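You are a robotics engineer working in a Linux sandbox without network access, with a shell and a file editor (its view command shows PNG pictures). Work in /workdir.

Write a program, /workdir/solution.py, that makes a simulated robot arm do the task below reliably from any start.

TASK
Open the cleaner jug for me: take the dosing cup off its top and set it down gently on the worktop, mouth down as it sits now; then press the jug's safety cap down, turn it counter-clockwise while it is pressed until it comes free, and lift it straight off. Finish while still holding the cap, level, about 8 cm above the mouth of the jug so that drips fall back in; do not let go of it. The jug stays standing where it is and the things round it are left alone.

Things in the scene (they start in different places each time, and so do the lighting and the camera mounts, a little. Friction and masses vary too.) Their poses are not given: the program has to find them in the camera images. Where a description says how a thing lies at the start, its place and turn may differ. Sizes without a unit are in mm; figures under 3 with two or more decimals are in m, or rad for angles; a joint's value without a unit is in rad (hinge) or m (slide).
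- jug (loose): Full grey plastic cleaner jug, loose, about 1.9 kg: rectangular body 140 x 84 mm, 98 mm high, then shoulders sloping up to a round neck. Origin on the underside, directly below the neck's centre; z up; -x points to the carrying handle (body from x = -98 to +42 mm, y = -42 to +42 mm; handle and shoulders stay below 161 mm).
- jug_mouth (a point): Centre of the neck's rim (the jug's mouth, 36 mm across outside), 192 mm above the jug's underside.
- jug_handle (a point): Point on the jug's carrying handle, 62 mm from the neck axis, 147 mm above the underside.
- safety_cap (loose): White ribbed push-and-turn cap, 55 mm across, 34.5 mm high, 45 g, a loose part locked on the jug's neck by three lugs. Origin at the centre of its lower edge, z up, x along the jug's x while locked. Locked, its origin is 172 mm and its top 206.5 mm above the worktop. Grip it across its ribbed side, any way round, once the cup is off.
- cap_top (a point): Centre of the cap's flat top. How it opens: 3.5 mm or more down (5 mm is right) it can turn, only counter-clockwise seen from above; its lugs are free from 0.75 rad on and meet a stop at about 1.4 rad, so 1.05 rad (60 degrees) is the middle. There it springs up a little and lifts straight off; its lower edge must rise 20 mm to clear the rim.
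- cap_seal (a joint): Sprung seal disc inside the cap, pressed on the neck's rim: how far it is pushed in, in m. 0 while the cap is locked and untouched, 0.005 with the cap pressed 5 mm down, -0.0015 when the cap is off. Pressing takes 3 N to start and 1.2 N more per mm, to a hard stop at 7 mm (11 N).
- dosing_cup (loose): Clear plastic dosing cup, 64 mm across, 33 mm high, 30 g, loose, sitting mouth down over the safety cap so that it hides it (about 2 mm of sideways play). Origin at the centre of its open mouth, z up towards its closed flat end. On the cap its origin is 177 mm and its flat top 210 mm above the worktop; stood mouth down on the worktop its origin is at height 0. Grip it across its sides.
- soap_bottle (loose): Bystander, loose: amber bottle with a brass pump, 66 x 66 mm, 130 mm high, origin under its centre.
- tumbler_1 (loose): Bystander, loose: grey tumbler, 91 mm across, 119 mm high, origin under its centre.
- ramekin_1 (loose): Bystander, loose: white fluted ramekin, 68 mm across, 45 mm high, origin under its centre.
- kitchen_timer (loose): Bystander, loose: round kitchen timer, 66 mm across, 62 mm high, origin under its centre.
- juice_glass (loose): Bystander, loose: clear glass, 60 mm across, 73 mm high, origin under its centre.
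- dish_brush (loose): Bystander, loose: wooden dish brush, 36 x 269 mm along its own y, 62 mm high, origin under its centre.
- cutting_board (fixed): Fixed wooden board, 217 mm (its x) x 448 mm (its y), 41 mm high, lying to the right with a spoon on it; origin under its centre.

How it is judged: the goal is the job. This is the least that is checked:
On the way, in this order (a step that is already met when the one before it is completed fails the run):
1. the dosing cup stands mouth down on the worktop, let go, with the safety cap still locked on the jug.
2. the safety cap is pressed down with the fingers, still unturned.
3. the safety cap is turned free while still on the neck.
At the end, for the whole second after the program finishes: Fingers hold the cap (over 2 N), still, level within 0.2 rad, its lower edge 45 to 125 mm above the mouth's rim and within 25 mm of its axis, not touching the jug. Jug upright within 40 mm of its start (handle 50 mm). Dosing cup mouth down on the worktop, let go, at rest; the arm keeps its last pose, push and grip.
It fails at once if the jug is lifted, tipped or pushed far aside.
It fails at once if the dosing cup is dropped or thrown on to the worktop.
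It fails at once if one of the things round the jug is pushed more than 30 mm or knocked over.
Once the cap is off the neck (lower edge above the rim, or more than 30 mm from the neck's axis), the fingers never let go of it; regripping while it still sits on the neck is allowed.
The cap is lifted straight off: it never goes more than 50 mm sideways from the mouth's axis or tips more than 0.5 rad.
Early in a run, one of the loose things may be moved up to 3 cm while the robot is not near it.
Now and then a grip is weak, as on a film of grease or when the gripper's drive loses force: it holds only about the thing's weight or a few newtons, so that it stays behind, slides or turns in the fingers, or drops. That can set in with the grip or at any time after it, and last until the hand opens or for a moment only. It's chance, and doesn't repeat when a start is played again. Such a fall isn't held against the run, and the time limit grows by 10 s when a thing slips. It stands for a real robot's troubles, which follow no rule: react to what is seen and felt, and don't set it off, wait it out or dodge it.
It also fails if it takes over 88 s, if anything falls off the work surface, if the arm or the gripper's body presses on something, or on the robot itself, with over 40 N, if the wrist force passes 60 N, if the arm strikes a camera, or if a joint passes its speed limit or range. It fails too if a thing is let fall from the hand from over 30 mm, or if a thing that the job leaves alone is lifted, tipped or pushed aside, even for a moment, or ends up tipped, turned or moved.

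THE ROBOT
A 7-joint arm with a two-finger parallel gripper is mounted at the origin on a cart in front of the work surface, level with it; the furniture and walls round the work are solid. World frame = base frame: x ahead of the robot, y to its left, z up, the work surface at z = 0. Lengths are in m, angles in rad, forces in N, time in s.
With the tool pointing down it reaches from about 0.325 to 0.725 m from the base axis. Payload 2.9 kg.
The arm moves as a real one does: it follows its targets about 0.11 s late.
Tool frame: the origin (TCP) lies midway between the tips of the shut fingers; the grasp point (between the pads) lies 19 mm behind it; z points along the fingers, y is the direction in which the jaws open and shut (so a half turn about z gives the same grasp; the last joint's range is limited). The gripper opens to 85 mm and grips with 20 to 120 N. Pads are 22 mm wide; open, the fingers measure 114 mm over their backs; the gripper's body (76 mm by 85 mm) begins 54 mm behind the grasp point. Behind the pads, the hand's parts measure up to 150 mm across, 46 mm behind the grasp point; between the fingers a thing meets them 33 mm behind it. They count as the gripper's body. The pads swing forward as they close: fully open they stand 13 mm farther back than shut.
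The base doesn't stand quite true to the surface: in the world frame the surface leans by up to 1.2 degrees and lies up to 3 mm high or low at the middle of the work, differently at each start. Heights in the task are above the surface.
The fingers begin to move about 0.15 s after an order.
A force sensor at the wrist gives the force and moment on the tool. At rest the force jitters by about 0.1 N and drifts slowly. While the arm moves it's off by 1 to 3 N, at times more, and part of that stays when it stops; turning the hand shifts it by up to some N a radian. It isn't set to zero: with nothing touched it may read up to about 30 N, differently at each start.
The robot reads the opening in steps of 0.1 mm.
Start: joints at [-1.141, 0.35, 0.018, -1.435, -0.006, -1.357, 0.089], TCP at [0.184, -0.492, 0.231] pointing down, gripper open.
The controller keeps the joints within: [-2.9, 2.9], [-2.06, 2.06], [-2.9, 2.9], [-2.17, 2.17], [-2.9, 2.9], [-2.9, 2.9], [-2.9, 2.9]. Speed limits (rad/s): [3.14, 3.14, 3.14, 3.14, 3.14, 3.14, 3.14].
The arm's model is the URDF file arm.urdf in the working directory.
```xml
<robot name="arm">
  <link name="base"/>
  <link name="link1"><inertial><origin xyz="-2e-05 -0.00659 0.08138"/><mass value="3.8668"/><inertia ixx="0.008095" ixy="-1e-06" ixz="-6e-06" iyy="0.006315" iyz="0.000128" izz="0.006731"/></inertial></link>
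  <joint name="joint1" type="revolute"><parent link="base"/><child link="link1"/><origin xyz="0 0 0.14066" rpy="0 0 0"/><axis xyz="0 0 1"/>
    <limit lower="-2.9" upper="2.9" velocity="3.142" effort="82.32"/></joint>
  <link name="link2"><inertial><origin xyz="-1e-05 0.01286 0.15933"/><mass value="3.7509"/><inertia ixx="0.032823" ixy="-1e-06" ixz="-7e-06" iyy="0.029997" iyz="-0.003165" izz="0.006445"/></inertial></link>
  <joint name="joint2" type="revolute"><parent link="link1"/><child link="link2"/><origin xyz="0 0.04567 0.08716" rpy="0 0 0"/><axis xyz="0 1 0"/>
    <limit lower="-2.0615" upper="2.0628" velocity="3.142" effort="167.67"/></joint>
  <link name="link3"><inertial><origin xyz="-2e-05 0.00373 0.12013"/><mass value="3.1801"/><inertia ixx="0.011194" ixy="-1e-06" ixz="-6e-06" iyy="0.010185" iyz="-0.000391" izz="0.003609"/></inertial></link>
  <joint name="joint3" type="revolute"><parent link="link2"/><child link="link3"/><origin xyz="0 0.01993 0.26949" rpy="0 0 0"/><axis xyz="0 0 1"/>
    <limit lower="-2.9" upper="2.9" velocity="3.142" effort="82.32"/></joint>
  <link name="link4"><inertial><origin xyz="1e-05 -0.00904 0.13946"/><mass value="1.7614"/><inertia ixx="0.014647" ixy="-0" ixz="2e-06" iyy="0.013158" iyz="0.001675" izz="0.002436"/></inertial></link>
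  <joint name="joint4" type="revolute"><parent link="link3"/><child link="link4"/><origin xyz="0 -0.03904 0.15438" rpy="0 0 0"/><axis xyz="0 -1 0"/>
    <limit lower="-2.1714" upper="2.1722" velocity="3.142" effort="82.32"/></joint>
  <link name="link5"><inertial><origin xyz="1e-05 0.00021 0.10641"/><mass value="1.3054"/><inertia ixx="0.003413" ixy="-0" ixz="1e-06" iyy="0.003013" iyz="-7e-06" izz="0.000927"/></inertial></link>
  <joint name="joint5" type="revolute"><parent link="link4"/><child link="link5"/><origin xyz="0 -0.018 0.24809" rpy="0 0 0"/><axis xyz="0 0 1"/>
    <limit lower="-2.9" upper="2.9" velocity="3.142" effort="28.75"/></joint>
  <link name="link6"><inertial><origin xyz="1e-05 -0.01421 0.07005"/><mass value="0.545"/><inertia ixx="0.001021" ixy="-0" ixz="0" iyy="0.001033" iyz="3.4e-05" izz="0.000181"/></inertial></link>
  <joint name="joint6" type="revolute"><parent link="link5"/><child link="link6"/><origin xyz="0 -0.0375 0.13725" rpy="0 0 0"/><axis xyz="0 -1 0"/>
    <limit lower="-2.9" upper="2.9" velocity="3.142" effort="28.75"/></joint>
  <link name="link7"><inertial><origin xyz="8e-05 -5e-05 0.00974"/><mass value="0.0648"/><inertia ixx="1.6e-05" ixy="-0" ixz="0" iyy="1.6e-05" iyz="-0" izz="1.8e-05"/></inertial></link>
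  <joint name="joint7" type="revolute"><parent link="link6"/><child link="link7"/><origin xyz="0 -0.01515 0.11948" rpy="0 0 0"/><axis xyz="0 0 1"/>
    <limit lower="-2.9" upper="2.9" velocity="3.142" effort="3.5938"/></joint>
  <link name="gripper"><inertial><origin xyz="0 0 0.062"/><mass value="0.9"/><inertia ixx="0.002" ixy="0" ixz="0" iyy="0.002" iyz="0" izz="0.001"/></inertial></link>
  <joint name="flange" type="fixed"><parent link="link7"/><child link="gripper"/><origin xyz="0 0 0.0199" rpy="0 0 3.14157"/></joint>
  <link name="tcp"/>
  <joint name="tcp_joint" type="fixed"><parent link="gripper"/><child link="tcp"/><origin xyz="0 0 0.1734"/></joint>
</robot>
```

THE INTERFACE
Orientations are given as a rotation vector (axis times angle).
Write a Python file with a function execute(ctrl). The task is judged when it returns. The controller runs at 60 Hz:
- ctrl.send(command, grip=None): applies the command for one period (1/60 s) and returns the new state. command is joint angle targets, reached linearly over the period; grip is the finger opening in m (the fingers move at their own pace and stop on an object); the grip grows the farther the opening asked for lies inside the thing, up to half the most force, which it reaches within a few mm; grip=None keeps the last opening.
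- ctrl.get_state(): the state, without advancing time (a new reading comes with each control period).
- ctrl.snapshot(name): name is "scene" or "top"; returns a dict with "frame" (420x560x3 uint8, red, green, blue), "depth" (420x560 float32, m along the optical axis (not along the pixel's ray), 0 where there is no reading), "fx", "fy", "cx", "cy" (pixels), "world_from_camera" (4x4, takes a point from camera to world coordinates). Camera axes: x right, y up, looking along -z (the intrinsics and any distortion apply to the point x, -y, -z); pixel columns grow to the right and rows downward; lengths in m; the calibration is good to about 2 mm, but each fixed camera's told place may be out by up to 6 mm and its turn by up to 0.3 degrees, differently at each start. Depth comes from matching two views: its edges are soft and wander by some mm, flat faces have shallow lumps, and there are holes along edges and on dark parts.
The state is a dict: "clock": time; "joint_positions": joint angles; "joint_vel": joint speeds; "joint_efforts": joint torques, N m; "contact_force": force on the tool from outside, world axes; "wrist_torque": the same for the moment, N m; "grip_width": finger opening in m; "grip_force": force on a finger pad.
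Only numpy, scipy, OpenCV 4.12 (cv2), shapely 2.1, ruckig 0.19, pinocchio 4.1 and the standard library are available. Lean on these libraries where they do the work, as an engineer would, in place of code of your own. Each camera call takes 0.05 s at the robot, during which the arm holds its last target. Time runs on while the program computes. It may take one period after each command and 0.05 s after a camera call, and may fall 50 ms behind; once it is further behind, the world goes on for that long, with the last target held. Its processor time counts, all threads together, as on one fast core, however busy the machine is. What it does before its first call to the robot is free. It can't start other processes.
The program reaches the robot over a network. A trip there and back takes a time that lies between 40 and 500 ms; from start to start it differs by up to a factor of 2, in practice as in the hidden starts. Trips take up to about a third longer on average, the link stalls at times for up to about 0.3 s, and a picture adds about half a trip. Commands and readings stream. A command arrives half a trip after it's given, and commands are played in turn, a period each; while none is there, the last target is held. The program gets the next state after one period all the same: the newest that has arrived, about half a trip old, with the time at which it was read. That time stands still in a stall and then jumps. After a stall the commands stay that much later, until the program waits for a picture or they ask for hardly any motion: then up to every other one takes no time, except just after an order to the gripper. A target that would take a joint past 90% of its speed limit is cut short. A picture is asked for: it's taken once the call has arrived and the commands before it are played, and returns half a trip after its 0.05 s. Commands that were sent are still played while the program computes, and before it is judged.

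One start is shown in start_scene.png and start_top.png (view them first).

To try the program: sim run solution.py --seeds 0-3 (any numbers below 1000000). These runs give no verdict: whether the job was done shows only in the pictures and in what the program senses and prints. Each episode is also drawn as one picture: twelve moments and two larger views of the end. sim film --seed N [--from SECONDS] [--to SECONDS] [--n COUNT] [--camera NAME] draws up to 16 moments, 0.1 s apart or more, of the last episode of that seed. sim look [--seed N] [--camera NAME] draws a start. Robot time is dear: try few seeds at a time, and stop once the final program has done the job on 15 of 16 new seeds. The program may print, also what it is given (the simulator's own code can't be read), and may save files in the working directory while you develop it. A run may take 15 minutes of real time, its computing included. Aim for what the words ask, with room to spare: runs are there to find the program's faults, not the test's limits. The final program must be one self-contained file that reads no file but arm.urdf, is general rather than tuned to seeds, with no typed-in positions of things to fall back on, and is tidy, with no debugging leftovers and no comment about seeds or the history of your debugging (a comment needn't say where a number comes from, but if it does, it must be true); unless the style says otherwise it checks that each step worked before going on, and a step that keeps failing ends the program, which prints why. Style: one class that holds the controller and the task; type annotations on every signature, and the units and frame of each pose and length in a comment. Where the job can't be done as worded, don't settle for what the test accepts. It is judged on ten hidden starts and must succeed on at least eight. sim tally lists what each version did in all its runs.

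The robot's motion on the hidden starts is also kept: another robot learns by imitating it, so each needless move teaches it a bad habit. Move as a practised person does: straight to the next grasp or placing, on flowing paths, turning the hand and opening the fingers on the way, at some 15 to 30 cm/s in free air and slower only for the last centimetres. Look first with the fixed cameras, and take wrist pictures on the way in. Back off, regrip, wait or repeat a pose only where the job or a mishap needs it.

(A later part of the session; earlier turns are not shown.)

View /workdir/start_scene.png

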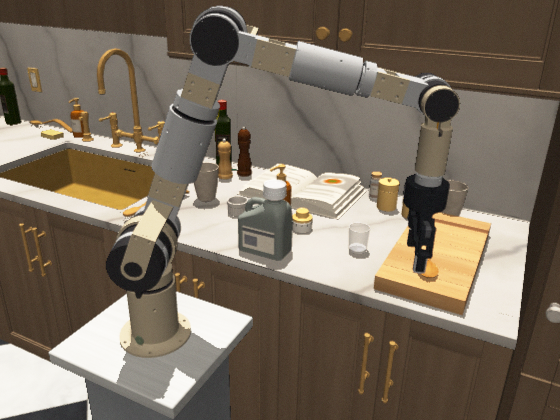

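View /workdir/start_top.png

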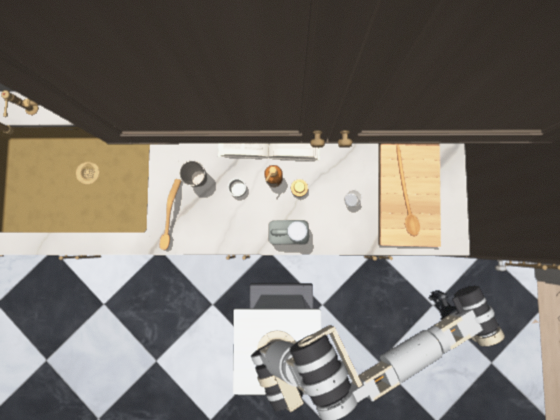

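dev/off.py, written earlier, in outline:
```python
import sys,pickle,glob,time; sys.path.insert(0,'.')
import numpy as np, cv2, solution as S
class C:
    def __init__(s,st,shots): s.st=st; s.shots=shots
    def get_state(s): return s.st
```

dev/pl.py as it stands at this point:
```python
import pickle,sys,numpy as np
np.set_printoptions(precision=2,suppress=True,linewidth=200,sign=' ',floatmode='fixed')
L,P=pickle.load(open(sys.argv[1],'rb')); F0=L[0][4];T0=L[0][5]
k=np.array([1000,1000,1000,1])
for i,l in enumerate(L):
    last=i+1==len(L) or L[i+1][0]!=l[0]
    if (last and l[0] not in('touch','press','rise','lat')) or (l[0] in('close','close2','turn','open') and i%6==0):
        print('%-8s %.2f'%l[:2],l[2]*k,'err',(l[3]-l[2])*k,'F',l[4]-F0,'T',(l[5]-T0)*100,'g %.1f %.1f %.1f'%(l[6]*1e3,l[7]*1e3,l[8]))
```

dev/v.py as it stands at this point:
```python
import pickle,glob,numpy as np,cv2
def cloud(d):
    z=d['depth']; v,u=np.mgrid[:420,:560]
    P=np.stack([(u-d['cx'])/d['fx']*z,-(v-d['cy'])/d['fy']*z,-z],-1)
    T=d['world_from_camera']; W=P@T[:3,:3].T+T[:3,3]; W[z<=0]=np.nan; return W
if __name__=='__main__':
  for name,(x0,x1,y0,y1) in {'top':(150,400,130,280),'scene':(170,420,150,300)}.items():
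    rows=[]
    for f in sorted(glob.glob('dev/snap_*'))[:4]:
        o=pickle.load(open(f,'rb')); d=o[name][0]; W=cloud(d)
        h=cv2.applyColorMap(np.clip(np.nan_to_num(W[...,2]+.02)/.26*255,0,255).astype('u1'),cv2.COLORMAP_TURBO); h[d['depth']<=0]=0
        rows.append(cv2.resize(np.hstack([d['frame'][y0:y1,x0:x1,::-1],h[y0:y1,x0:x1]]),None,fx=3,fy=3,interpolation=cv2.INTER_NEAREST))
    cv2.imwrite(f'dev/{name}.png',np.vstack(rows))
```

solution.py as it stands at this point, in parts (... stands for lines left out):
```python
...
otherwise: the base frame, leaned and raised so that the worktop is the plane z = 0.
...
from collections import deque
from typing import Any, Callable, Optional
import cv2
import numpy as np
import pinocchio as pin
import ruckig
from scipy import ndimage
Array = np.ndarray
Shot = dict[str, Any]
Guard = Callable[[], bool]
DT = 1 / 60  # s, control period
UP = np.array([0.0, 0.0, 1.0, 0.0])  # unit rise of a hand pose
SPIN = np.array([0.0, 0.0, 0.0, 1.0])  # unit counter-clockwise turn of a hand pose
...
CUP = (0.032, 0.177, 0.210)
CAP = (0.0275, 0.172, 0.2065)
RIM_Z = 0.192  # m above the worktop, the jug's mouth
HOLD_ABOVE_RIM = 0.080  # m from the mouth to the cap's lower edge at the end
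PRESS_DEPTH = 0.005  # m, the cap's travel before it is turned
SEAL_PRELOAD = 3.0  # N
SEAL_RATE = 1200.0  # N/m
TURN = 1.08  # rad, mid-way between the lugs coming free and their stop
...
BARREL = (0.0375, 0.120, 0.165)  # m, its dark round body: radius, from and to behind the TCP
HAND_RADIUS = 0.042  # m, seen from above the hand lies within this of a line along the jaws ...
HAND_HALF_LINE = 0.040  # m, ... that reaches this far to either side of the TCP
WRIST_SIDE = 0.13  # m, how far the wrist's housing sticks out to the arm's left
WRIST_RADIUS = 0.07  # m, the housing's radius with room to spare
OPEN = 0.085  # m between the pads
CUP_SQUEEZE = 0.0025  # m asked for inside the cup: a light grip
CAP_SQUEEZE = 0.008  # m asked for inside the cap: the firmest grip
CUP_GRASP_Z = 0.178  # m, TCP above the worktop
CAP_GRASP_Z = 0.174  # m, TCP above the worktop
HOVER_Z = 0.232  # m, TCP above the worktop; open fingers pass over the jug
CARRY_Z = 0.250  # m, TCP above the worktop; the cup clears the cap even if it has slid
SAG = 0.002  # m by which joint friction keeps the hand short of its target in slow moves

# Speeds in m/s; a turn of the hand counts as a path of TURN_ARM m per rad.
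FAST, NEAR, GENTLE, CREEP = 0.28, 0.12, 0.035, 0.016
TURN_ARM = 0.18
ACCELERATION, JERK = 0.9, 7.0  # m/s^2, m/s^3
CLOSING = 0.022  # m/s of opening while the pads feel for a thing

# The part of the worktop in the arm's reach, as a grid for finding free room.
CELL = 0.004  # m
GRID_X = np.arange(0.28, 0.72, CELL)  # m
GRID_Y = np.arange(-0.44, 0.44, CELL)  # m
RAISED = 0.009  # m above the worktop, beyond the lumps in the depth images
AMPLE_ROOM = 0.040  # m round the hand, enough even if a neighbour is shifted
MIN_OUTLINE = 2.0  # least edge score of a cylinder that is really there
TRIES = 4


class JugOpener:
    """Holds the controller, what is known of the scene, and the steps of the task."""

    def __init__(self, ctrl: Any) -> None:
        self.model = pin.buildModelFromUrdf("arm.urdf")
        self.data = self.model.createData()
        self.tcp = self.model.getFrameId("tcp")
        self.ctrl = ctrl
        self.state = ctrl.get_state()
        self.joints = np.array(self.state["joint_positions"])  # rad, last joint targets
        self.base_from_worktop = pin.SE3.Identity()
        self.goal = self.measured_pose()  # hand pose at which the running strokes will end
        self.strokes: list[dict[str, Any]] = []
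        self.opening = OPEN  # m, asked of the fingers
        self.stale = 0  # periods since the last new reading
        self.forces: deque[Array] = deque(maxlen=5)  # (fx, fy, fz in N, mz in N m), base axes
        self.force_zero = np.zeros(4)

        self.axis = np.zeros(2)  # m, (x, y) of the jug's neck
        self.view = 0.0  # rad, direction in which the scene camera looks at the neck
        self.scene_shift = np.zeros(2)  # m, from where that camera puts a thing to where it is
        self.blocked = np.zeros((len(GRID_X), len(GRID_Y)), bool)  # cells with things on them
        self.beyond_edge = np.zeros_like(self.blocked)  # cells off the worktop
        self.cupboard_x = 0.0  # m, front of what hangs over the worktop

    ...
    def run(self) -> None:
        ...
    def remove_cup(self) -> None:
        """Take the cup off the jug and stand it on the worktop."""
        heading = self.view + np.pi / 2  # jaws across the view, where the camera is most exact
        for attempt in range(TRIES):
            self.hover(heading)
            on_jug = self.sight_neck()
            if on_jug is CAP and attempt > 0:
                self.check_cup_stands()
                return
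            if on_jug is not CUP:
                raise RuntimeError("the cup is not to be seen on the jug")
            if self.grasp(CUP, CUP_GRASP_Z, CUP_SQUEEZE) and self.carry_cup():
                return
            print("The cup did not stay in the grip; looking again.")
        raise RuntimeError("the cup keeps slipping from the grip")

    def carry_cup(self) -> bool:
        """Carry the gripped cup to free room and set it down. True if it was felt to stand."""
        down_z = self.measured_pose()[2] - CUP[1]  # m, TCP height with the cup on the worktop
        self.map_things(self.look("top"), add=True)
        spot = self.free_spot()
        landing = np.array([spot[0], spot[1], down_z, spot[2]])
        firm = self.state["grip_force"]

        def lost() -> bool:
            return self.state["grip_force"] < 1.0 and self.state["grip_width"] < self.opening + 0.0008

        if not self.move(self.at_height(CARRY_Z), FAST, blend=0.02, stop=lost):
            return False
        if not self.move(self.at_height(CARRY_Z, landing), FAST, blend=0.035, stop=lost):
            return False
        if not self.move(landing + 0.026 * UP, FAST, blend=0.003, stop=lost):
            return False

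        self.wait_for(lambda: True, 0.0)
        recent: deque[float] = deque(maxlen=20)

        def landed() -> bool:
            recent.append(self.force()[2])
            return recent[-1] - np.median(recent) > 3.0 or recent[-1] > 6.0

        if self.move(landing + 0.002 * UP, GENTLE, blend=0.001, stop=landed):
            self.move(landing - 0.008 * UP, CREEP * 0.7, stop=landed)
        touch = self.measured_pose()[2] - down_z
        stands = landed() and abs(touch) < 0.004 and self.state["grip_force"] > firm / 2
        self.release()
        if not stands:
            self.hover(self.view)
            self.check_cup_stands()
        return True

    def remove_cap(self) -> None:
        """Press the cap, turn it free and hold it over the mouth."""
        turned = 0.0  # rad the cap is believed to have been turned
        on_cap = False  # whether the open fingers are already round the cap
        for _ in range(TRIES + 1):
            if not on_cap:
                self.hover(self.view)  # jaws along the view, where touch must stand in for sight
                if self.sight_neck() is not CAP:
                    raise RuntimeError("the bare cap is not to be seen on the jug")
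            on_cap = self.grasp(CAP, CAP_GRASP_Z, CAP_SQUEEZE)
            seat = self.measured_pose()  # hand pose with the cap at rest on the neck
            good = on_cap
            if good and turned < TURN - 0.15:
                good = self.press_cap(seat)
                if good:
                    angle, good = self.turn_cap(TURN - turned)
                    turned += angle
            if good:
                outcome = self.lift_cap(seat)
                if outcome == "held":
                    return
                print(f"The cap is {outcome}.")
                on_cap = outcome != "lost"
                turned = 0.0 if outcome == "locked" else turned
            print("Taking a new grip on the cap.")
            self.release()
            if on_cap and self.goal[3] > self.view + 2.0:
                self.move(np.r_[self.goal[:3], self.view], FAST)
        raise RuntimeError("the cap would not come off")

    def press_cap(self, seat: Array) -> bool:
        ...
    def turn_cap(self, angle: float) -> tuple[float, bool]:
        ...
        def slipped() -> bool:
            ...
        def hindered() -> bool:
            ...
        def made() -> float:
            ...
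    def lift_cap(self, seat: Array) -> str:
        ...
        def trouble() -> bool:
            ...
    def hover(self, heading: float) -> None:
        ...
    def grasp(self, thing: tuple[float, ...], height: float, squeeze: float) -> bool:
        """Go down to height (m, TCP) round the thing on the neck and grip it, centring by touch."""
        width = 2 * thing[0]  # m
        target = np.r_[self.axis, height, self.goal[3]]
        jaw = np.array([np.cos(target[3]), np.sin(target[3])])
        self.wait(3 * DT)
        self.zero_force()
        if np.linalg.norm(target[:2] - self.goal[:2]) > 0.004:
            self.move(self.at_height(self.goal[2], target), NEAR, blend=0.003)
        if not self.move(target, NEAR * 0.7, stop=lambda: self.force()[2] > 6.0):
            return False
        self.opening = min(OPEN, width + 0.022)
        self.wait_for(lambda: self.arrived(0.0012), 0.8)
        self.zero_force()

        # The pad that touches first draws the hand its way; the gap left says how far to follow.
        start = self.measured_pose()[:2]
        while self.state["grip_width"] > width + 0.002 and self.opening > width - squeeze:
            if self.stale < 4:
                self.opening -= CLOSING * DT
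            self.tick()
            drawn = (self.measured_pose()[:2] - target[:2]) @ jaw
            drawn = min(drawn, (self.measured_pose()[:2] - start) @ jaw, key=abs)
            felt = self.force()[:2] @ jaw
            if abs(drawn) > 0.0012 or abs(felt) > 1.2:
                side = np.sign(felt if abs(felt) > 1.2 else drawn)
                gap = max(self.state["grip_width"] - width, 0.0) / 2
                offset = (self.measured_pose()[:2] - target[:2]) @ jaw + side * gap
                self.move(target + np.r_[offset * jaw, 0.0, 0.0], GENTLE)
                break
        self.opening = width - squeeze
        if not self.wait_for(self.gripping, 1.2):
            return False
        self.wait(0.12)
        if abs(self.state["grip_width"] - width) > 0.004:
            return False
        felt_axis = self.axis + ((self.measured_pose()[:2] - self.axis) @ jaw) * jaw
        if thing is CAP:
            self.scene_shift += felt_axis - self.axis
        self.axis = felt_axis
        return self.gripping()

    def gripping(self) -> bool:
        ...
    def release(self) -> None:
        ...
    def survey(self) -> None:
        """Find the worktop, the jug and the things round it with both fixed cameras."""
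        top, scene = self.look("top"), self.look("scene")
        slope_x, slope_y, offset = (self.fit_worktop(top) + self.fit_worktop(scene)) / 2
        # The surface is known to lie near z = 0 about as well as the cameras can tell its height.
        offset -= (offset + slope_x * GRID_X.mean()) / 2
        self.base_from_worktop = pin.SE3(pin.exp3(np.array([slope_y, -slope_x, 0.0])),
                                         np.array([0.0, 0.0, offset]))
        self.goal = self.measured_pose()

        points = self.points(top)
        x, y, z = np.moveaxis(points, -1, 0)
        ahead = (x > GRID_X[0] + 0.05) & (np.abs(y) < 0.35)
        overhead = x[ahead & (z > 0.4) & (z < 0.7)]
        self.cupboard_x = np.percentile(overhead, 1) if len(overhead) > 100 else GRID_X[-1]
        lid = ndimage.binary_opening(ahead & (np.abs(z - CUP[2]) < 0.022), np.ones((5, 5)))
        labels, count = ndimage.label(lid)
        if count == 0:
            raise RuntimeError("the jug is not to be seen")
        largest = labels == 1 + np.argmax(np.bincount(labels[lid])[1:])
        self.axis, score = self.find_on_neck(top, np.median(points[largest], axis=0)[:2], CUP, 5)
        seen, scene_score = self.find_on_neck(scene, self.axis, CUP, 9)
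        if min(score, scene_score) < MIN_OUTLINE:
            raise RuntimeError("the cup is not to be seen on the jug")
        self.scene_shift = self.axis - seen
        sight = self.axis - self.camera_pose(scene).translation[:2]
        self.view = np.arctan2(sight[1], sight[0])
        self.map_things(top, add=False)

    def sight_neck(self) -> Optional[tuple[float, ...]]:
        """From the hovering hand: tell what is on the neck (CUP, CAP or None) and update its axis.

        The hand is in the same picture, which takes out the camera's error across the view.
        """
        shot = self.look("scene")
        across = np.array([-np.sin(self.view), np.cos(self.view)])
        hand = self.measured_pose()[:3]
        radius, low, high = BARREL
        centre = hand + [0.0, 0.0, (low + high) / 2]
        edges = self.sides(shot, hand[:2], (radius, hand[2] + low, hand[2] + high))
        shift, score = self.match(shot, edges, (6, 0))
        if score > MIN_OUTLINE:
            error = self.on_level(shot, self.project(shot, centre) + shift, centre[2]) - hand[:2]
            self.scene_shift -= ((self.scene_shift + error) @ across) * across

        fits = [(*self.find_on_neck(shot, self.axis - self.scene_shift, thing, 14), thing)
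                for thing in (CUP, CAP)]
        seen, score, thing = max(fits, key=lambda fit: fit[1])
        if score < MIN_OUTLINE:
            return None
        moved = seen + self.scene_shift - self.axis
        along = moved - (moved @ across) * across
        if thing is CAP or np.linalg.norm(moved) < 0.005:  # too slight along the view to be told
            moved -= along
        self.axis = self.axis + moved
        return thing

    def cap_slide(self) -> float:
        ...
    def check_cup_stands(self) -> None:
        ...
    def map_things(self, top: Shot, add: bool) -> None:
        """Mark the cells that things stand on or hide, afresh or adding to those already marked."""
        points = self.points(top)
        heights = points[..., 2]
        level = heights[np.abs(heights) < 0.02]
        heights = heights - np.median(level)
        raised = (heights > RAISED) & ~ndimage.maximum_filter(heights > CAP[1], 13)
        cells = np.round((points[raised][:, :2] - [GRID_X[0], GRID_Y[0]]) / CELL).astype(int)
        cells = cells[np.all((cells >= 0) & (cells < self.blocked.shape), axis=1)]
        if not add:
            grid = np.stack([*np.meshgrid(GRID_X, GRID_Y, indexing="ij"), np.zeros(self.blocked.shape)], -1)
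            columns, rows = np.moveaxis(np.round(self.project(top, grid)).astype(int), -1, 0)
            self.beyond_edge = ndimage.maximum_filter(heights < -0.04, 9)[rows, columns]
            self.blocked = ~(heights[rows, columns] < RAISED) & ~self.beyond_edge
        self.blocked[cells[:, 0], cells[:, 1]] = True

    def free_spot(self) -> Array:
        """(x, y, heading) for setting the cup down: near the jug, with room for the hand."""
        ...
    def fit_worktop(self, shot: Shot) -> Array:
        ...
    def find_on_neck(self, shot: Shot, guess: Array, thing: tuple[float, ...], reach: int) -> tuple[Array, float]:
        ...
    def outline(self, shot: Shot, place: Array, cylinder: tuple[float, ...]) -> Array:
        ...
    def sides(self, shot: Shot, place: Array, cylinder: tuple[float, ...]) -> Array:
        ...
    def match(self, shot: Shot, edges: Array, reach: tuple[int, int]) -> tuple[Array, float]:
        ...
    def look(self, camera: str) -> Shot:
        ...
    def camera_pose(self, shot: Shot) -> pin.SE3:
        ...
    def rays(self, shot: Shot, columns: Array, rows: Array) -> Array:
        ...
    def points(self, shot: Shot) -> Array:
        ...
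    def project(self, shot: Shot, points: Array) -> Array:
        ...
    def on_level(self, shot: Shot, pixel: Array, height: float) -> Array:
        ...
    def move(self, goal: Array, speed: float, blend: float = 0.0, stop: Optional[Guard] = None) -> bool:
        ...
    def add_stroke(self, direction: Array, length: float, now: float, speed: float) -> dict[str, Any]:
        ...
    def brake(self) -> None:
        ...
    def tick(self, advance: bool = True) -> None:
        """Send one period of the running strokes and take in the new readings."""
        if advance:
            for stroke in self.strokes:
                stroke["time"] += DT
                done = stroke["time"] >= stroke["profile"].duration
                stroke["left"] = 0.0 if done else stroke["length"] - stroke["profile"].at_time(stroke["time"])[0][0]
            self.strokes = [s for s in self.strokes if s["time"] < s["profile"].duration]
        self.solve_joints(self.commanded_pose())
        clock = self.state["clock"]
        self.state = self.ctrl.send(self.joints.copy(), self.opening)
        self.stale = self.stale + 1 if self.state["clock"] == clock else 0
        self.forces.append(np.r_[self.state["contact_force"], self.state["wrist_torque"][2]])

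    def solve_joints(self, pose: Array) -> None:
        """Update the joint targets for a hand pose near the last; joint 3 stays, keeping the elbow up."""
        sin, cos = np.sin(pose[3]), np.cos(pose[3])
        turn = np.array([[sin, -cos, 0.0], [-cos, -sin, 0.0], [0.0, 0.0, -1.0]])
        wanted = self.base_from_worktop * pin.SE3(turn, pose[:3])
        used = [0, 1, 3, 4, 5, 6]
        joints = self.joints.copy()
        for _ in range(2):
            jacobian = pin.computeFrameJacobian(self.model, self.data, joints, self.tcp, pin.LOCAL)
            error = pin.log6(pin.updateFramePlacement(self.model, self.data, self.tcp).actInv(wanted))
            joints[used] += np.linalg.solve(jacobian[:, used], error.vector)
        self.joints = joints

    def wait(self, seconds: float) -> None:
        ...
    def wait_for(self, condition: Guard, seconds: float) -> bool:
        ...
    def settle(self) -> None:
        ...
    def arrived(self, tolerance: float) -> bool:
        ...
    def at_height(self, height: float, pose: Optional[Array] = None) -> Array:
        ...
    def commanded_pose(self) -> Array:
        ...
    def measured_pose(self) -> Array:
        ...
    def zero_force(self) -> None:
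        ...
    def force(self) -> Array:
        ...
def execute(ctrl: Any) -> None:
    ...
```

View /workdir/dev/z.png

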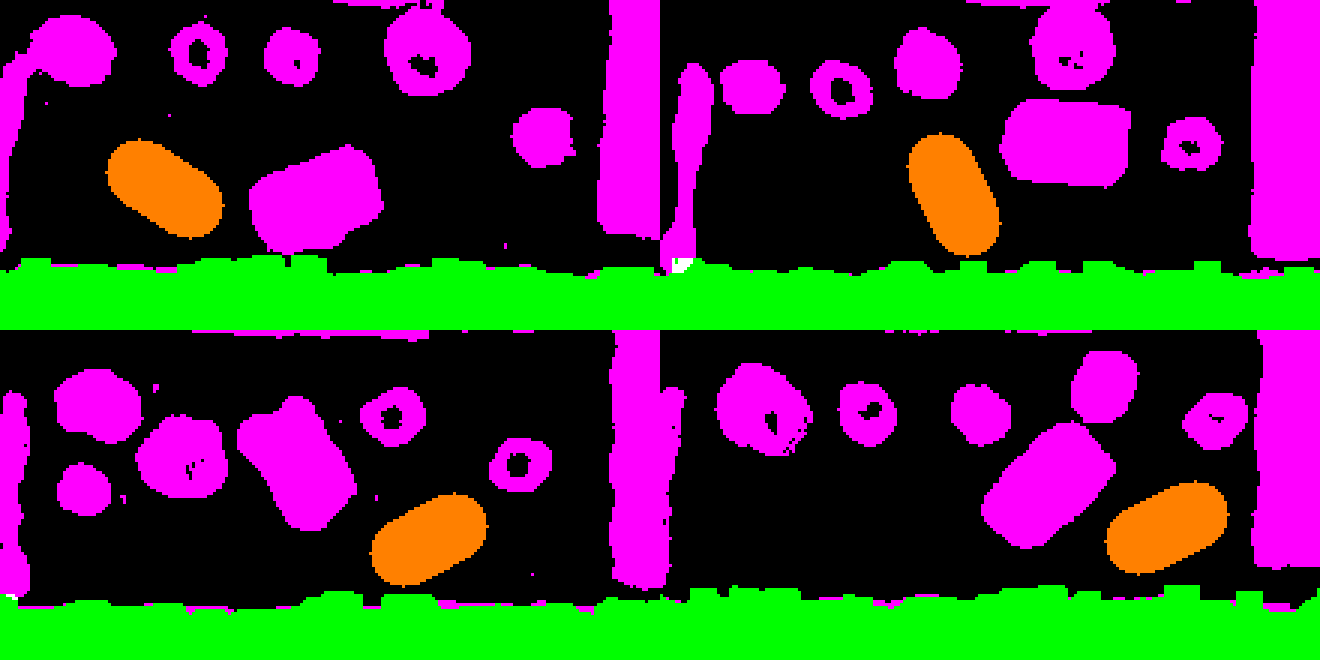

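```bash
cd /workdir; python3 - <<'E'
s=open('solution.py').read()
s=s.replace('''        fits = [(*self.find_on_neck(shot, self.axis - self.scene_shift, thing, 14), thing)
                for thing in (CUP, CAP)]
        seen, score, thing = max(fits, key=lambda fit: fit[1])
        if score < MIN_OUTLINE:
''','''        fits = {thing: self.find_on_neck(shot, self.axis - self.scene_shift, thing, 14) for thing in (CUP, CAP)}
        thing = CAP if fits[CAP][1] > 1.12 * fits[CUP][1] else CUP  # the cap shows through the cup
        seen, score = fits[thing]
        if score < MIN_OUTLINE:
''')
s=s.replace("MIN_OUTLINE = 2.0","MIN_OUTLINE = 3.0")
s=s.replace('''        self.blocked[cells[:, 0], cells[:, 1]] = True
''','''        self.blocked[cells[:, 0], cells[:, 1]] = True
        labels, _ = ndimage.label(self.blocked, np.ones((3, 3)))
        self.blocked &= np.bincount(labels.ravel())[labels] > 12  # specks are depth noise
''')
s=s.replace('''        felt_axis = self.axis + ((self.measured_pose()[:2] - self.axis) @ jaw) * jaw
        if thing is CAP:
            self.scene_shift += felt_axis - self.axis
        self.axis = felt_axis
''','''        if thing is CAP:  # unlike the cup it has no play, so the hand is now on the neck's axis
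            correction = ((self.measured_pose()[:2] - self.axis) @ jaw) * jaw
            self.axis = self.axis + correction
            self.scene_shift += correction
''')
s=s.replace("        self.wait_for(lambda: True, 0.0)\n","")
open('solution.py','w').write(s)
E
cat > dev/tail.py <<'E'

import pickle as _pk, time as _tm
_LOG=[];_PICS=[];_TAG=['']
np.set_printoptions(precision=4,suppress=True,linewidth=200)
def _wrap(name,show=None):
    f=getattr(JugOpener,name)
    def g(self,*a,**k):
        _TAG.append(name); t=self.state['clock']
        try: r=f(self,*a,**k)
        finally: _TAG.pop()
        if show: print('%5.2f-%5.2f %s'%(t,self.state['clock'],name),r if r is not None else '',show(self))
        return r
    setattr(JugOpener,name,g)
_st=lambda s:'pose %s F %s w %.1f gf %.0f'%((s.measured_pose()*[1e3,1e3,1e3,1]).round(1),s.force().round(2),s.state['grip_width']*1e3,s.state['grip_force'])
_ax=lambda s:'axis %s shift %s'%((s.axis*1e3).round(1),(s.scene_shift*1e3).round(1))
for n in('survey','sight_neck'): _wrap(n,_ax)
_wrap('grasp',lambda s:_st(s)+' '+_ax(s))
for n in('press_cap','turn_cap','lift_cap','carry_cup'): _wrap(n,_st)
for n in('free_spot','cap_slide','check_cup_stands'): _wrap(n,lambda s:'')
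for n in('hover','release'): _wrap(n)
_tick=JugOpener.tick;_look=JugOpener.look
def _t(s,*a,**k):
    _tick(s,*a,**k); t=s.state
    _LOG.append((_TAG[-1],t['clock'],s.commanded_pose(),s.measured_pose(),s.force(),s.opening,t['grip_width'],t['grip_force'],t['joint_vel']))
def _l(s,c):
    r=_look(s,c); _PICS.append((_TAG[-1],c,r,s.state)); return r
JugOpener.tick=_t;JugOpener.look=_l
_ex=execute
def execute(ctrl):
    try: _ex(ctrl)
    finally:
        k='%06d'%(int(_tm.time()*1000)%1000000); print('log',k,'end',_LOG[-1][1] if _LOG else 0)
        for tag in ('grasp','carry_cup','release','press_cap','turn_cap','lift_cap'):
            F=np.array([l[4] for l in _LOG if l[0]==tag])
            if len(F): print(' ',tag,'lat %.1f z %.1f..%.1f;'%(np.hypot(F[:,0],F[:,1]).max(),F[:,2].min(),F[:,2].max()),end='')
        _pk.dump((_LOG,_PICS),open('dev/log_%s.pkl'%k,'wb'))
E
cat > dev/go.sh <<'E'
cat solution.py $2 dev/tail.py > dev/rec.py; sim run dev/rec.py --seeds $1
E
cat > dev/pl.py <<'E'
import pickle,sys,numpy as np
np.set_printoptions(precision=1,suppress=True,linewidth=200,sign=' ',floatmode='fixed')
L,P=pickle.load(open('dev/log_%s.pkl'%sys.argv[1],'rb')); a,b,n=map(float,sys.argv[2:5])
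k=np.array([1000,1000,1000,100])
for i,l in enumerate(L):
    if a<=l[1]<=b and i%n==0: print('%-9s %.2f'%l[:2],l[2]*k,'m',l[3]*k,'F',l[4]*[1,1,1,10],'g %.1f %.1f %.1f'%(l[5]*1e3,l[6]*1e3,l[7]))
E
sh dev/go.sh 0-2
```

```text
seed 0: stopped at 2.93 s: joint 7 passed its speed limit (2.93 s, 0.06 s of it while the program computed)
  peaks (forces smoothed over 0.04 s; joint_speed as a share of its limit): {'wrist_N': 20.78, 'joint_speed': 12.61}
  printed:
     0.00- 0.38 survey  axis [438.3  43. ] shift [-3.9 -0.2]
    log 600407 end 2.8667
seed 1: stopped at 2.37 s: joint 7 passed its speed limit (2.37 s, 0.05 s of it while the program computed)
  peaks (forces smoothed over 0.04 s; joint_speed as a share of its limit): {'wrist_N': 29.69, 'joint_speed': 2.1}
  printed:
     0.00- 0.38 survey  axis [509.2  18.6] shift [-11.5   3.6]
    log 599387 end 2.3
seed 2: stopped at 5.22 s: joint 6 passed its speed limit (5.22 s, 0.07 s of it while the program computed)
  peaks (forces smoothed over 0.04 s; joint_speed as a share of its limit): {'wrist_N': 34.15, 'joint_speed': 1.68}
  printed:
     0.00- 0.38 survey  axis [521.6 -94.4] shift [ 9.3 -1.8]
     2.84- 3.07 sight_neck (0.032, 0.177, 0.21) axis [521.6 -94.4] shift [ 9.3 -1.8]
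    log 608415 end 5.15
      grasp lat 15.8 z -14.7..15.4;
seed 0 drawn, picture: /workdir/pics/film_8_0.png
seed 1 drawn, picture: /workdir/pics/film_8_1.png
seed 2 drawn, picture: /workdir/pics/film_8_2.png
3 run
```

```bash
cd /workdir; python3 dev/pl.py 608415 0 6 8; python3 dev/pl.py 599387 0 6 8
```

```text
hover     0.47 [ 190.4 -486.3  237.5   36.5] m [ 190.5 -486.3  237.5   36.5] F [ -0.4  -3.2 -12.8   0.4] g 85.0 85.4 0.0
hover     0.61 [ 193.0 -483.3  237.4   37.7] m [ 190.5 -486.3  237.5   36.5] F [ -0.5  -3.3 -13.1   0.5] g 85.0 85.4 0.0
hover     0.74 [ 204.8 -469.3  237.2   43.6] m [ 196.2 -483.0  237.6   38.4] F [ -0.4  -4.1 -12.4   0.5] g 85.0 85.2 0.0
hover     0.88 [ 226.0 -444.2  236.9   54.1] m [ 207.8 -443.8  241.6   52.2] F [ -4.4 -12.1 -14.5   0.3] g 85.0 85.0 0.0
hover     1.01 [ 250.1 -415.7  236.5   66.0] m [ 242.1 -355.8  239.9   70.0] F [ 5.7  6.0 -2.4  0.2] g 85.0 85.0 0.0
hover     1.14 [ 274.2 -387.2  236.1   77.9] m [ 188.3 -347.4  208.8   54.0] F [ -1.5   0.5 -16.2  -0.5] g 85.0 85.0 0.0
hover     1.27 [ 298.3 -358.7  235.7   89.9] m [ 120.6 -375.3  292.4   26.3] F [ -5.2 -10.7 -13.9   2.6] g 85.0 85.0 0.0
hover     1.41 [ 322.4 -330.2  235.3  101.8] m [  75.8 -402.4  403.7   20.7] F [  1.6  -3.8 -15.1  -0.6] g 85.0 85.0 0.0
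hover     1.54 [ 346.5 -301.7  234.9  113.7] m [  12.5 -445.0  511.3   64.4] F [ -0.3  -3.4 -15.9   0.3] g 85.0 85.0 0.0
hover     1.68 [ 370.6 -273.1  234.5  125.6] m [ -33.6 -462.7  623.6  193.2] F [ -1.5  -4.3 -14.1  -0.0] g 85.0 85.0 0.0
hover     1.81 [ 394.7 -244.6  234.1  137.5] m [ -31.7 -465.7  733.2  240.8] F [ -1.2  -3.7 -13.9  -0.2] g 85.0 85.0 0.0
hover     1.94 [ 418.8 -216.1  233.7  149.5] m [  -4.4 -454.5  819.2  237.6] F [ -3.6  -4.1 -12.0  -0.4] g 85.0 85.0 0.0
hover     2.08 [ 442.9 -187.6  233.3  161.4] m [  37.6 -428.3  880.7  216.3] F [ -0.9  -4.9 -14.1  -0.2] g 85.0 85.0 0.0
hover     2.21 [ 467.0 -159.1  232.9  173.3] m [  58.2 -409.5  918.4  184.9] F [  0.3   2.4 -10.8  -1.5] g 85.0 85.0 0.0
hover     2.34 [ 491.0 -130.7  232.5  185.2] m [  62.5 -483.3  886.4  180.0] F [ -0.7  -3.1 -12.1  -0.1] g 85.0 85.0 0.0
hover     2.48 [ 510.6 -107.5  232.2  194.9] m [ 102.1 -542.9  816.3  203.3] F [  1.3  -4.4 -15.1   2.4] g 85.0 85.0 0.0
hover     2.61 [520.3 -96.0 232.0 199.7] m [  46.7 -571.0  738.9  222.1] F [ -0.5  -2.5 -11.3   0.4] g 85.0 85.0 0.0
hover     2.74 [521.6 -94.4 232.0 200.4] m [ -33.1 -577.3  647.1  291.9] F [ -0.7  -2.5 -14.6   0.2] g 85.0 85.0 0.0
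grasp     3.10 [521.6 -94.4 232.0 200.4] m [ -97.5 -518.9  460.6  311.5] F [ -2.6  -2.3 -14.4  -1.2] g 85.0 85.0 0.0
grasp     3.23 [521.6 -94.4 230.1 200.4] m [ -95.4 -517.1  455.2  311.3] F [ 2.3 -1.9  2.5  1.3] g 85.0 85.0 0.0
grasp     3.37 [521.6 -94.4 220.2 200.4] m [ -82.7 -504.8  422.7  309.9] F [ 5.5 -2.1  1.3  2.4] g 85.0 85.0 0.0
grasp     3.50 [521.6 -94.4 209.0 200.4] m [-107.7 -495.8  417.3  302.8] F [ 2.8 -0.4  1.1  1.6] g 85.0 85.0 0.0
grasp     3.63 [521.6 -94.4 197.8 200.4] m [-158.9 -485.6  434.6  293.4] F [ 3.0 -1.1 -0.3  1.5] g 85.0 85.0 0.0
grasp     3.77 [521.6 -94.4 186.6 200.4] m [-259.6 -468.8  515.2  276.7] F [ 1.6 -2.4 -0.3  2.0] g 85.0 85.0 0.0
grasp     3.90 [521.6 -94.4 178.6 200.4] m [-358.4 -415.9  637.8  245.5] F [-1.5  1.9  2.9 -0.8] g 85.0 85.0 0.0
grasp     4.03 [521.6 -94.4 178.0 200.4] m [-422.8 -343.4  741.5  185.1] F [ 9.3 -6.1  4.4  7.0] g 85.0 85.0 0.0
grasp     4.17 [521.6 -94.4 178.0 200.4] m [-503.6 -224.2  798.4   32.8] F [-1.9 -3.3  0.4  3.3] g 85.0 85.0 0.0
grasp     4.30 [521.6 -94.4 178.0 200.4] m [-538.6  -96.7  859.1  -67.9] F [ 3.4  0.6  2.2  1.5] g 85.0 85.0 0.0
grasp     4.43 [521.6 -94.4 178.0 200.4] m [-536.4  -59.5  903.9 -104.7] F [ 2.0  5.9  2.2 -2.2] g 85.0 85.0 0.0
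grasp     4.57 [521.6 -94.4 178.0 200.4] m [-530.7 -116.9  922.7 -108.6] F [ 3.2 -1.8  1.1  2.2] g 85.0 85.0 0.0
grasp     4.70 [521.6 -94.4 178.0 200.4] m [-535.8 -126.2  931.4 -107.7] F [ 2.7 -1.9  1.9  2.0] g 85.0 85.0 0.0
grasp     4.83 [521.6 -94.4 178.0 200.4] m [-530.1 -114.4  945.0 -107.9] F [ 1.4  1.5  1.4 -0.2] g 84.3 85.0 0.0
grasp     4.97 [520.5 -91.9 178.0 200.4] m [-631.4 -140.5  843.4 -111.2] F [ 1.4 -1.0  9.2 -0.1] g 84.3 85.0 0.0
grasp     5.10 [518.5 -87.7 178.0 200.4] m [-773.1 -157.1  609.9 -126.1] F [-1.7 -1.2 -0.0  0.4] g 84.3 84.3 0.0
hover     0.45 [ 182.6 -490.3  229.4   35.6] m [ 182.5 -490.3  229.4   35.6] F [ 1.0 -8.3 -3.7  0.1] g 85.0 85.4 0.0
hover     0.58 [ 184.7 -487.0  229.5   36.7] m [ 182.5 -490.3  229.5   35.5] F [ 1.4 -8.1 -4.0  0.1] g 85.0 85.4 0.0
hover     0.72 [ 194.6 -471.6  229.5   41.9] m [ 174.2 -491.6  233.8   34.7] F [ -1.3 -11.3  -3.5   0.4] g 85.0 85.2 0.0
hover     0.85 [ 212.3 -443.9  229.7   51.3] m [ 228.5 -421.8  206.5   62.4] F [ -0.7 -15.5  -3.4   1.7] g 85.0 85.0 0.0
hover     0.98 [ 232.5 -412.5  229.8   61.9] m [ 248.0 -313.0  175.8   92.2] F [ 1.6 -6.9 -2.2 -0.4] g 85.0 85.0 0.0
hover     1.12 [ 252.6 -381.1  230.0   72.5] m [ 246.6 -284.4  165.7  128.6] F [-3.6 -3.6 -5.8 -1.1] g 85.0 85.0 0.0
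hover     1.25 [ 272.8 -349.7  230.1   83.1] m [ 359.8 -251.1  159.2  191.6] F [  3.8 -13.8  -4.0  -0.1] g 85.0 85.0 0.0
hover     1.38 [ 293.0 -318.2  230.3   93.7] m [ 370.6 -158.5  149.8  222.2] F [ 3.5 -8.0 -2.6 -1.0] g 85.0 85.0 0.0
hover     1.52 [ 313.1 -286.8  230.5  104.4] m [316.9 -80.0 158.4 236.6] F [ 0.7 -3.5 -4.1 -1.0] g 85.0 85.0 0.0
hover     1.65 [ 333.3 -255.4  230.6  115.0] m [314.8 -15.3 139.4 264.8] F [ 0.9 -4.7 -3.7 -1.7] g 85.0 85.0 0.0
hover     1.78 [ 353.5 -224.0  230.8  125.6] m [ 308.0   52.2   92.0  310.9] F [ 1.2 -6.2 -3.2 -1.0] g 85.0 85.0 0.0
hover     1.92 [ 373.6 -192.6  230.9  136.2] m [ 299.2   95.0   50.6  359.8] F [-0.6 -5.4 -2.9  0.0] g 85.0 85.0 0.0
hover     2.05 [ 393.8 -161.1  231.1  146.9] m [ 381.9  136.4   55.0  376.9] F [-3.9 -4.0 -8.1  0.2] g 85.0 85.0 0.0
hover     2.18 [ 414.0 -129.7  231.3  157.5] m [ 531.7  153.8  166.2  355.3] F [ 2.8 -2.4 -9.3  0.4] g 85.0 84.9 0.0
```

```bash
cd /workdir; python3 - <<'E'
s=open('solution.py').read()
s=s.replace('''            jacobian = pin.computeFrameJacobian(self.model, self.data, joints, self.tcp, pin.LOCAL)
            error = pin.log6(pin.updateFramePlacement(self.model, self.data, self.tcp).actInv(wanted))
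''','''            pin.framesForwardKinematics(self.model, self.data, joints)
            error = pin.log6(self.data.oMf[self.tcp].actInv(wanted))
            jacobian = pin.computeFrameJacobian(self.model, self.data, joints, self.tcp, pin.LOCAL)
''')
s=s.replace('''        self.joints = joints

''','''        if np.abs(joints - self.joints).max() > MAX_JOINT_SPEED * DT:
            raise RuntimeError("the arm cannot follow the path")
        self.joints = joints

''')
s=s.replace("CLOSING = 0.022","MAX_JOINT_SPEED = 2.8  # rad/s\nCLOSING = 0.022")
s=s.replace('''        self.goal = self.measured_pose()

        points''','''        self.goal = self.measured_pose()

        points''')
open('solution.py','w').write(s)
E
cat > dev/ik.py <<'E'
import sys; sys.path.insert(0,'dev')
from off import *
class M(C):
    def __init__(s,*a): super().__init__(*a); s.Q=[s.st['joint_positions']]
    def send(s,q,g): s.Q.append(q); s.st=dict(s.st,joint_positions=q,clock=s.st['clock']+1/60); return s.st
for f in sorted(glob.glob('dev/snap_*')):
    o=pickle.load(open(f,'rb')); c=M(o['s'],{n:o[n][0] for n in('top','scene')}); j=S.JugOpener(c); j.survey(); j.hover(j.view+np.pi/2); print(j.measured_pose()-j.goal)
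    sp=j.free_spot(); j.move(np.r_[sp[:2],.25,sp[2]],.28,.03); j.move(j.at_height(0),.28); j.hover(j.view)
    V=abs(np.diff(c.Q,axis=0))*60; print(V[0],V[1:].max(0),np.min(c.Q,0),np.max(c.Q,0))
E
python3 dev/ik.py
```

```text
[ 0. -0.  0.  0.]
[0.201  0.1361 0.     0.2348 0.3455 0.2567 0.2756] [0.7373 0.4038 0.     0.5875 0.0152 0.6707 1.3161] [-1.1403  0.0161  0.0223 -1.8379 -0.0062 -1.4037 -0.3748] [ 0.4386  0.6171  0.0223 -1.3755  0.0152 -0.8375  1.196 ]
[0. 0. 0. 0.]
[0.7821 0.6004 0.     0.6651 1.3286 1.0004 1.0808] [0.6302 0.4646 0.     0.4608 0.024  0.7135 1.8402] [-1.1501  0.1657  0.0223 -1.9285 -0.0222 -1.3572 -0.4993] [ 0.1914  0.4938  0.0223 -1.4412  0.016  -0.6953  1.353 ]
[ 0. -0.  0.  0.]
[0.6528 0.2828 0.     0.2384 1.1117 0.4444 0.8776] [0.659  0.4173 0.     0.488  0.018  0.6992 1.1752] [-1.145   0.1209  0.0223 -1.8488 -0.0195 -1.3816 -0.3823] [ 0.1018  0.5364  0.0223 -1.4308 -0.001  -0.771   1.1885]
[ 0.  0. -0.  0.]
[0.4569 0.3306 0.     0.5623 0.7866 0.6197 0.6201] [0.6072 0.4012 0.     0.4743 0.0113 0.6811 1.8569] [-1.1445  0.204   0.0223 -1.7562 -0.0061 -1.3831 -0.8426] [-0.1303  0.5869  0.0223 -1.4232  0.0146 -0.7975  1.0265]
```

```bash
cd /workdir; python3 - <<'E'
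s=open('solution.py').read()
s=s.replace('''        self.goal = self.measured_pose()

        points''','''        self.goal = self.measured_pose()
        upright = self.solve_joints(self.goal)
        self.joints, self.lean_in = upright, self.joints - upright

        points''')
s=s.replace('''        self.base_from_worktop = pin.SE3.Identity()
''','''        self.lean_in = np.zeros(7)  # rad, fading offset that eases the hand square to the worktop
        self.base_from_worktop = pin.SE3.Identity()
''')
s=s.replace('''        self.solve_joints(self.commanded_pose())
        clock = self.state["clock"]
        self.state = self.ctrl.send(self.joints.copy(), self.opening)
''','''        joints = self.solve_joints(self.commanded_pose())
        if np.abs(joints - self.joints).max() > MAX_JOINT_SPEED * DT:
            raise RuntimeError("the arm cannot follow the path")
        self.joints, self.lean_in = joints, 0.94 * self.lean_in
        clock = self.state["clock"]
        self.state = self.ctrl.send(self.joints + self.lean_in, self.opening)
''')
s=s.replace('''        if np.abs(joints - self.joints).max() > MAX_JOINT_SPEED * DT:
            raise RuntimeError("the arm cannot follow the path")
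        self.joints = joints
''','''        return joints
''')
s=s.replace('''pose: Array) -> None:
        """Update the joint targets for a hand pose near the last;''','''pose: Array) -> Array:
        """Joint angles (rad) for a hand pose near the last;''')
open('solution.py','w').write(s)
E
python3 dev/ik.py | head -2; sh dev/go.sh 0-1
```

```text
[-0. -0. -0.  0.]
[0.0116 0.0077 0.     0.0134 0.0207 0.0152 0.017 ] [0.7372 0.4021 0.     0.5875 0.0198 0.6707 1.3161] [-1.1373  0.0161  0.0223 -1.838  -0.0062 -1.4037 -0.3748] [ 0.4386  0.6171  0.0223 -1.3755  0.0152 -0.8375  1.196 ]
seed 0: ran (22.32 s, 0.11 s of it while the program computed)
  peaks (forces smoothed over 0.04 s; joint_speed as a share of its limit): {'wrist_N': 16.86, 'joint_speed': 0.42}
  printed:
     0.00- 0.38 survey  axis [438.3  43. ] shift [-3.9 -0.2]
     3.12- 3.33 sight_neck (0.032, 0.177, 0.21) axis [436.8  45.4] shift [-5.4  2.1]
     3.33- 5.73 grasp True pose [436.8  45.4 178.2   2.1] F [-0.09  0.05  3.82  0.01] w 62.8 gf 65 axis [436.8  45.4] shift [-5.4  2.1]
     5.95- 5.95 free_spot [0.5    0.2    2.1245] 
     5.73- 9.73 carry_cup True pose [500.  199.8  -1.1   2.1] F [ 0.46 -0.34 -0.01  0.  ] w 74.3 gf 0
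    12.20-12.41 sight_neck (0.0275, 0.172, 0.2065) axis [435.9  46.8] shift [-6.8  4.4]
    12.41-15.16 grasp True pose [433.2  45.7 172.5   0.6] F [ 1.93 -0.82 -3.45 -0.  ] w 53.5 gf 64 axis [433.5  45.3] shift [-9.2  2.9]
    15.16-16.39 press_cap True pose [433.2  45.7 167.3   0.6] F [-0.24 -0.58  9.17  0.  ] w 53.5 gf 65
    16.39-17.93 turn_cap (np.float64(1.0217019864954615), True) pose [432.1  42.7 166.8   1.6] F [-6.25 -1.49  9.71 -0.16] w 53.5 gf 66
    20.59-20.81 cap_slide -0.004671916824207677 
    17.93-20.91 lift_cap held pose [433.5  45.3 272.7   1.6] F [-1.19 -1.25 -0.3  -0.08] w 53.5 gf 65
    Done: the cup stands on the worktop and the cap is held over the mouth.
    log 708133 end 20.9083
      grasp lat 7.9 z -14.3..3.8;  carry_cup lat 2.8 z -1.5..3.8;  release lat 3.0 z -0.1..16.9;  press_cap lat 3.4 z -7.2..9.2;  turn_cap lat 7.1 z 8.9..10.5;  lift_cap lat 6.9 z -2.1..10.2;
seed 1: ran (26.11 s, 0.07 s of it while the program computed)
  peaks (forces smoothed over 0.04 s; joint_speed as a share of its limit): {'wrist_N': 19.77, 'joint_speed': 0.49}
  printed:
     0.00- 0.38 survey  axis [509.2  18.6] shift [-11.5   3.6]
     3.16- 3.38 sight_neck (0.032, 0.177, 0.21) axis [512.4  12.2] shift [-7.8 -3.1]
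     3.38- 5.98 grasp True pose [512.3  12.7 178.2   2.1] F [-0.88 -0.11  3.27  0.01] w 62.9 gf 65 axis [512.4  12.2] shift [-7.8 -3.1]
     6.20- 6.20 free_spot [ 0.456  -0.152   0.8985] 
     5.98-10.03 carry_cup True pose [ 456.9 -152.6    0.4    0.9] F [ 0.19 -1.21 -0.61  0.06] w 73.3 gf 0
    12.12-12.34 sight_neck (0.0275, 0.172, 0.2065) axis [511.8  13.2] shift [-7.8 -3.1]
    12.34-14.88 grasp True pose [512.1  13.5 174.2   0.5] F [0.2 0.7 3.7 0. ] w 53.4 gf 62 axis [512.2  13.3] shift [-7.4 -3. ]
    14.88-15.56 press_cap True pose [512.1  13.4 168.6   0.5] F [-1.36  0.12 10.3   0.  ] w 53.4 gf 63
    15.56-16.39 turn_cap (np.float64(0.39938758906573435), False) pose [511.4  13.3 166.5   0.9] F [-0.01  0.54  1.47 -0.1 ] w 54.4 gf 12
    Taking a new grip on the cap.
    16.81-19.04 grasp True pose [511.9  12.9 174.5   1. ] F [-1.05 -0.48  2.18 -0.  ] w 53.3 gf 62 axis [511.9  12.9] shift [-7.7 -3.4]
    19.04-20.73 press_cap True pose [513.2  12.9 170.2   1. ] F [-7.54 -0.33 16.8  -0.01] w 53.3 gf 64
    20.73-21.81 turn_cap (np.float64(0.6222147943750843), True) pose [513.3  12.1 170.2   1.6] F [-7.37  0.65 16.3  -0.16] w 53.3 gf 64
    24.38-24.59 cap_slide 0.0036600567906509935 
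    21.81-24.69 lift_cap held pose [511.8  13.2 274.5   1.7] F [ 0.03  0.83 -0.52 -0.05] w 53.3 gf 63
    Done: the cup stands on the worktop and the cap is held over the mouth.
    log 736525 end 24.6917
      grasp lat 6.7 z -3.7..3.7;  carry_cup lat 3.7 z -2.1..4.0;  release lat 3.6 z -0.6..20.0;  press_cap lat 7.5 z 2.1..16.8;  turn_cap lat 8.3 z 0.9..17.1;  lift_cap lat 7.6 z -1.3..16.5;
seed 0 drawn, picture: /workdir/pics/film_10_0.png
seed 1 drawn, picture: /workdir/pics/film_10_1.png
2 run
```

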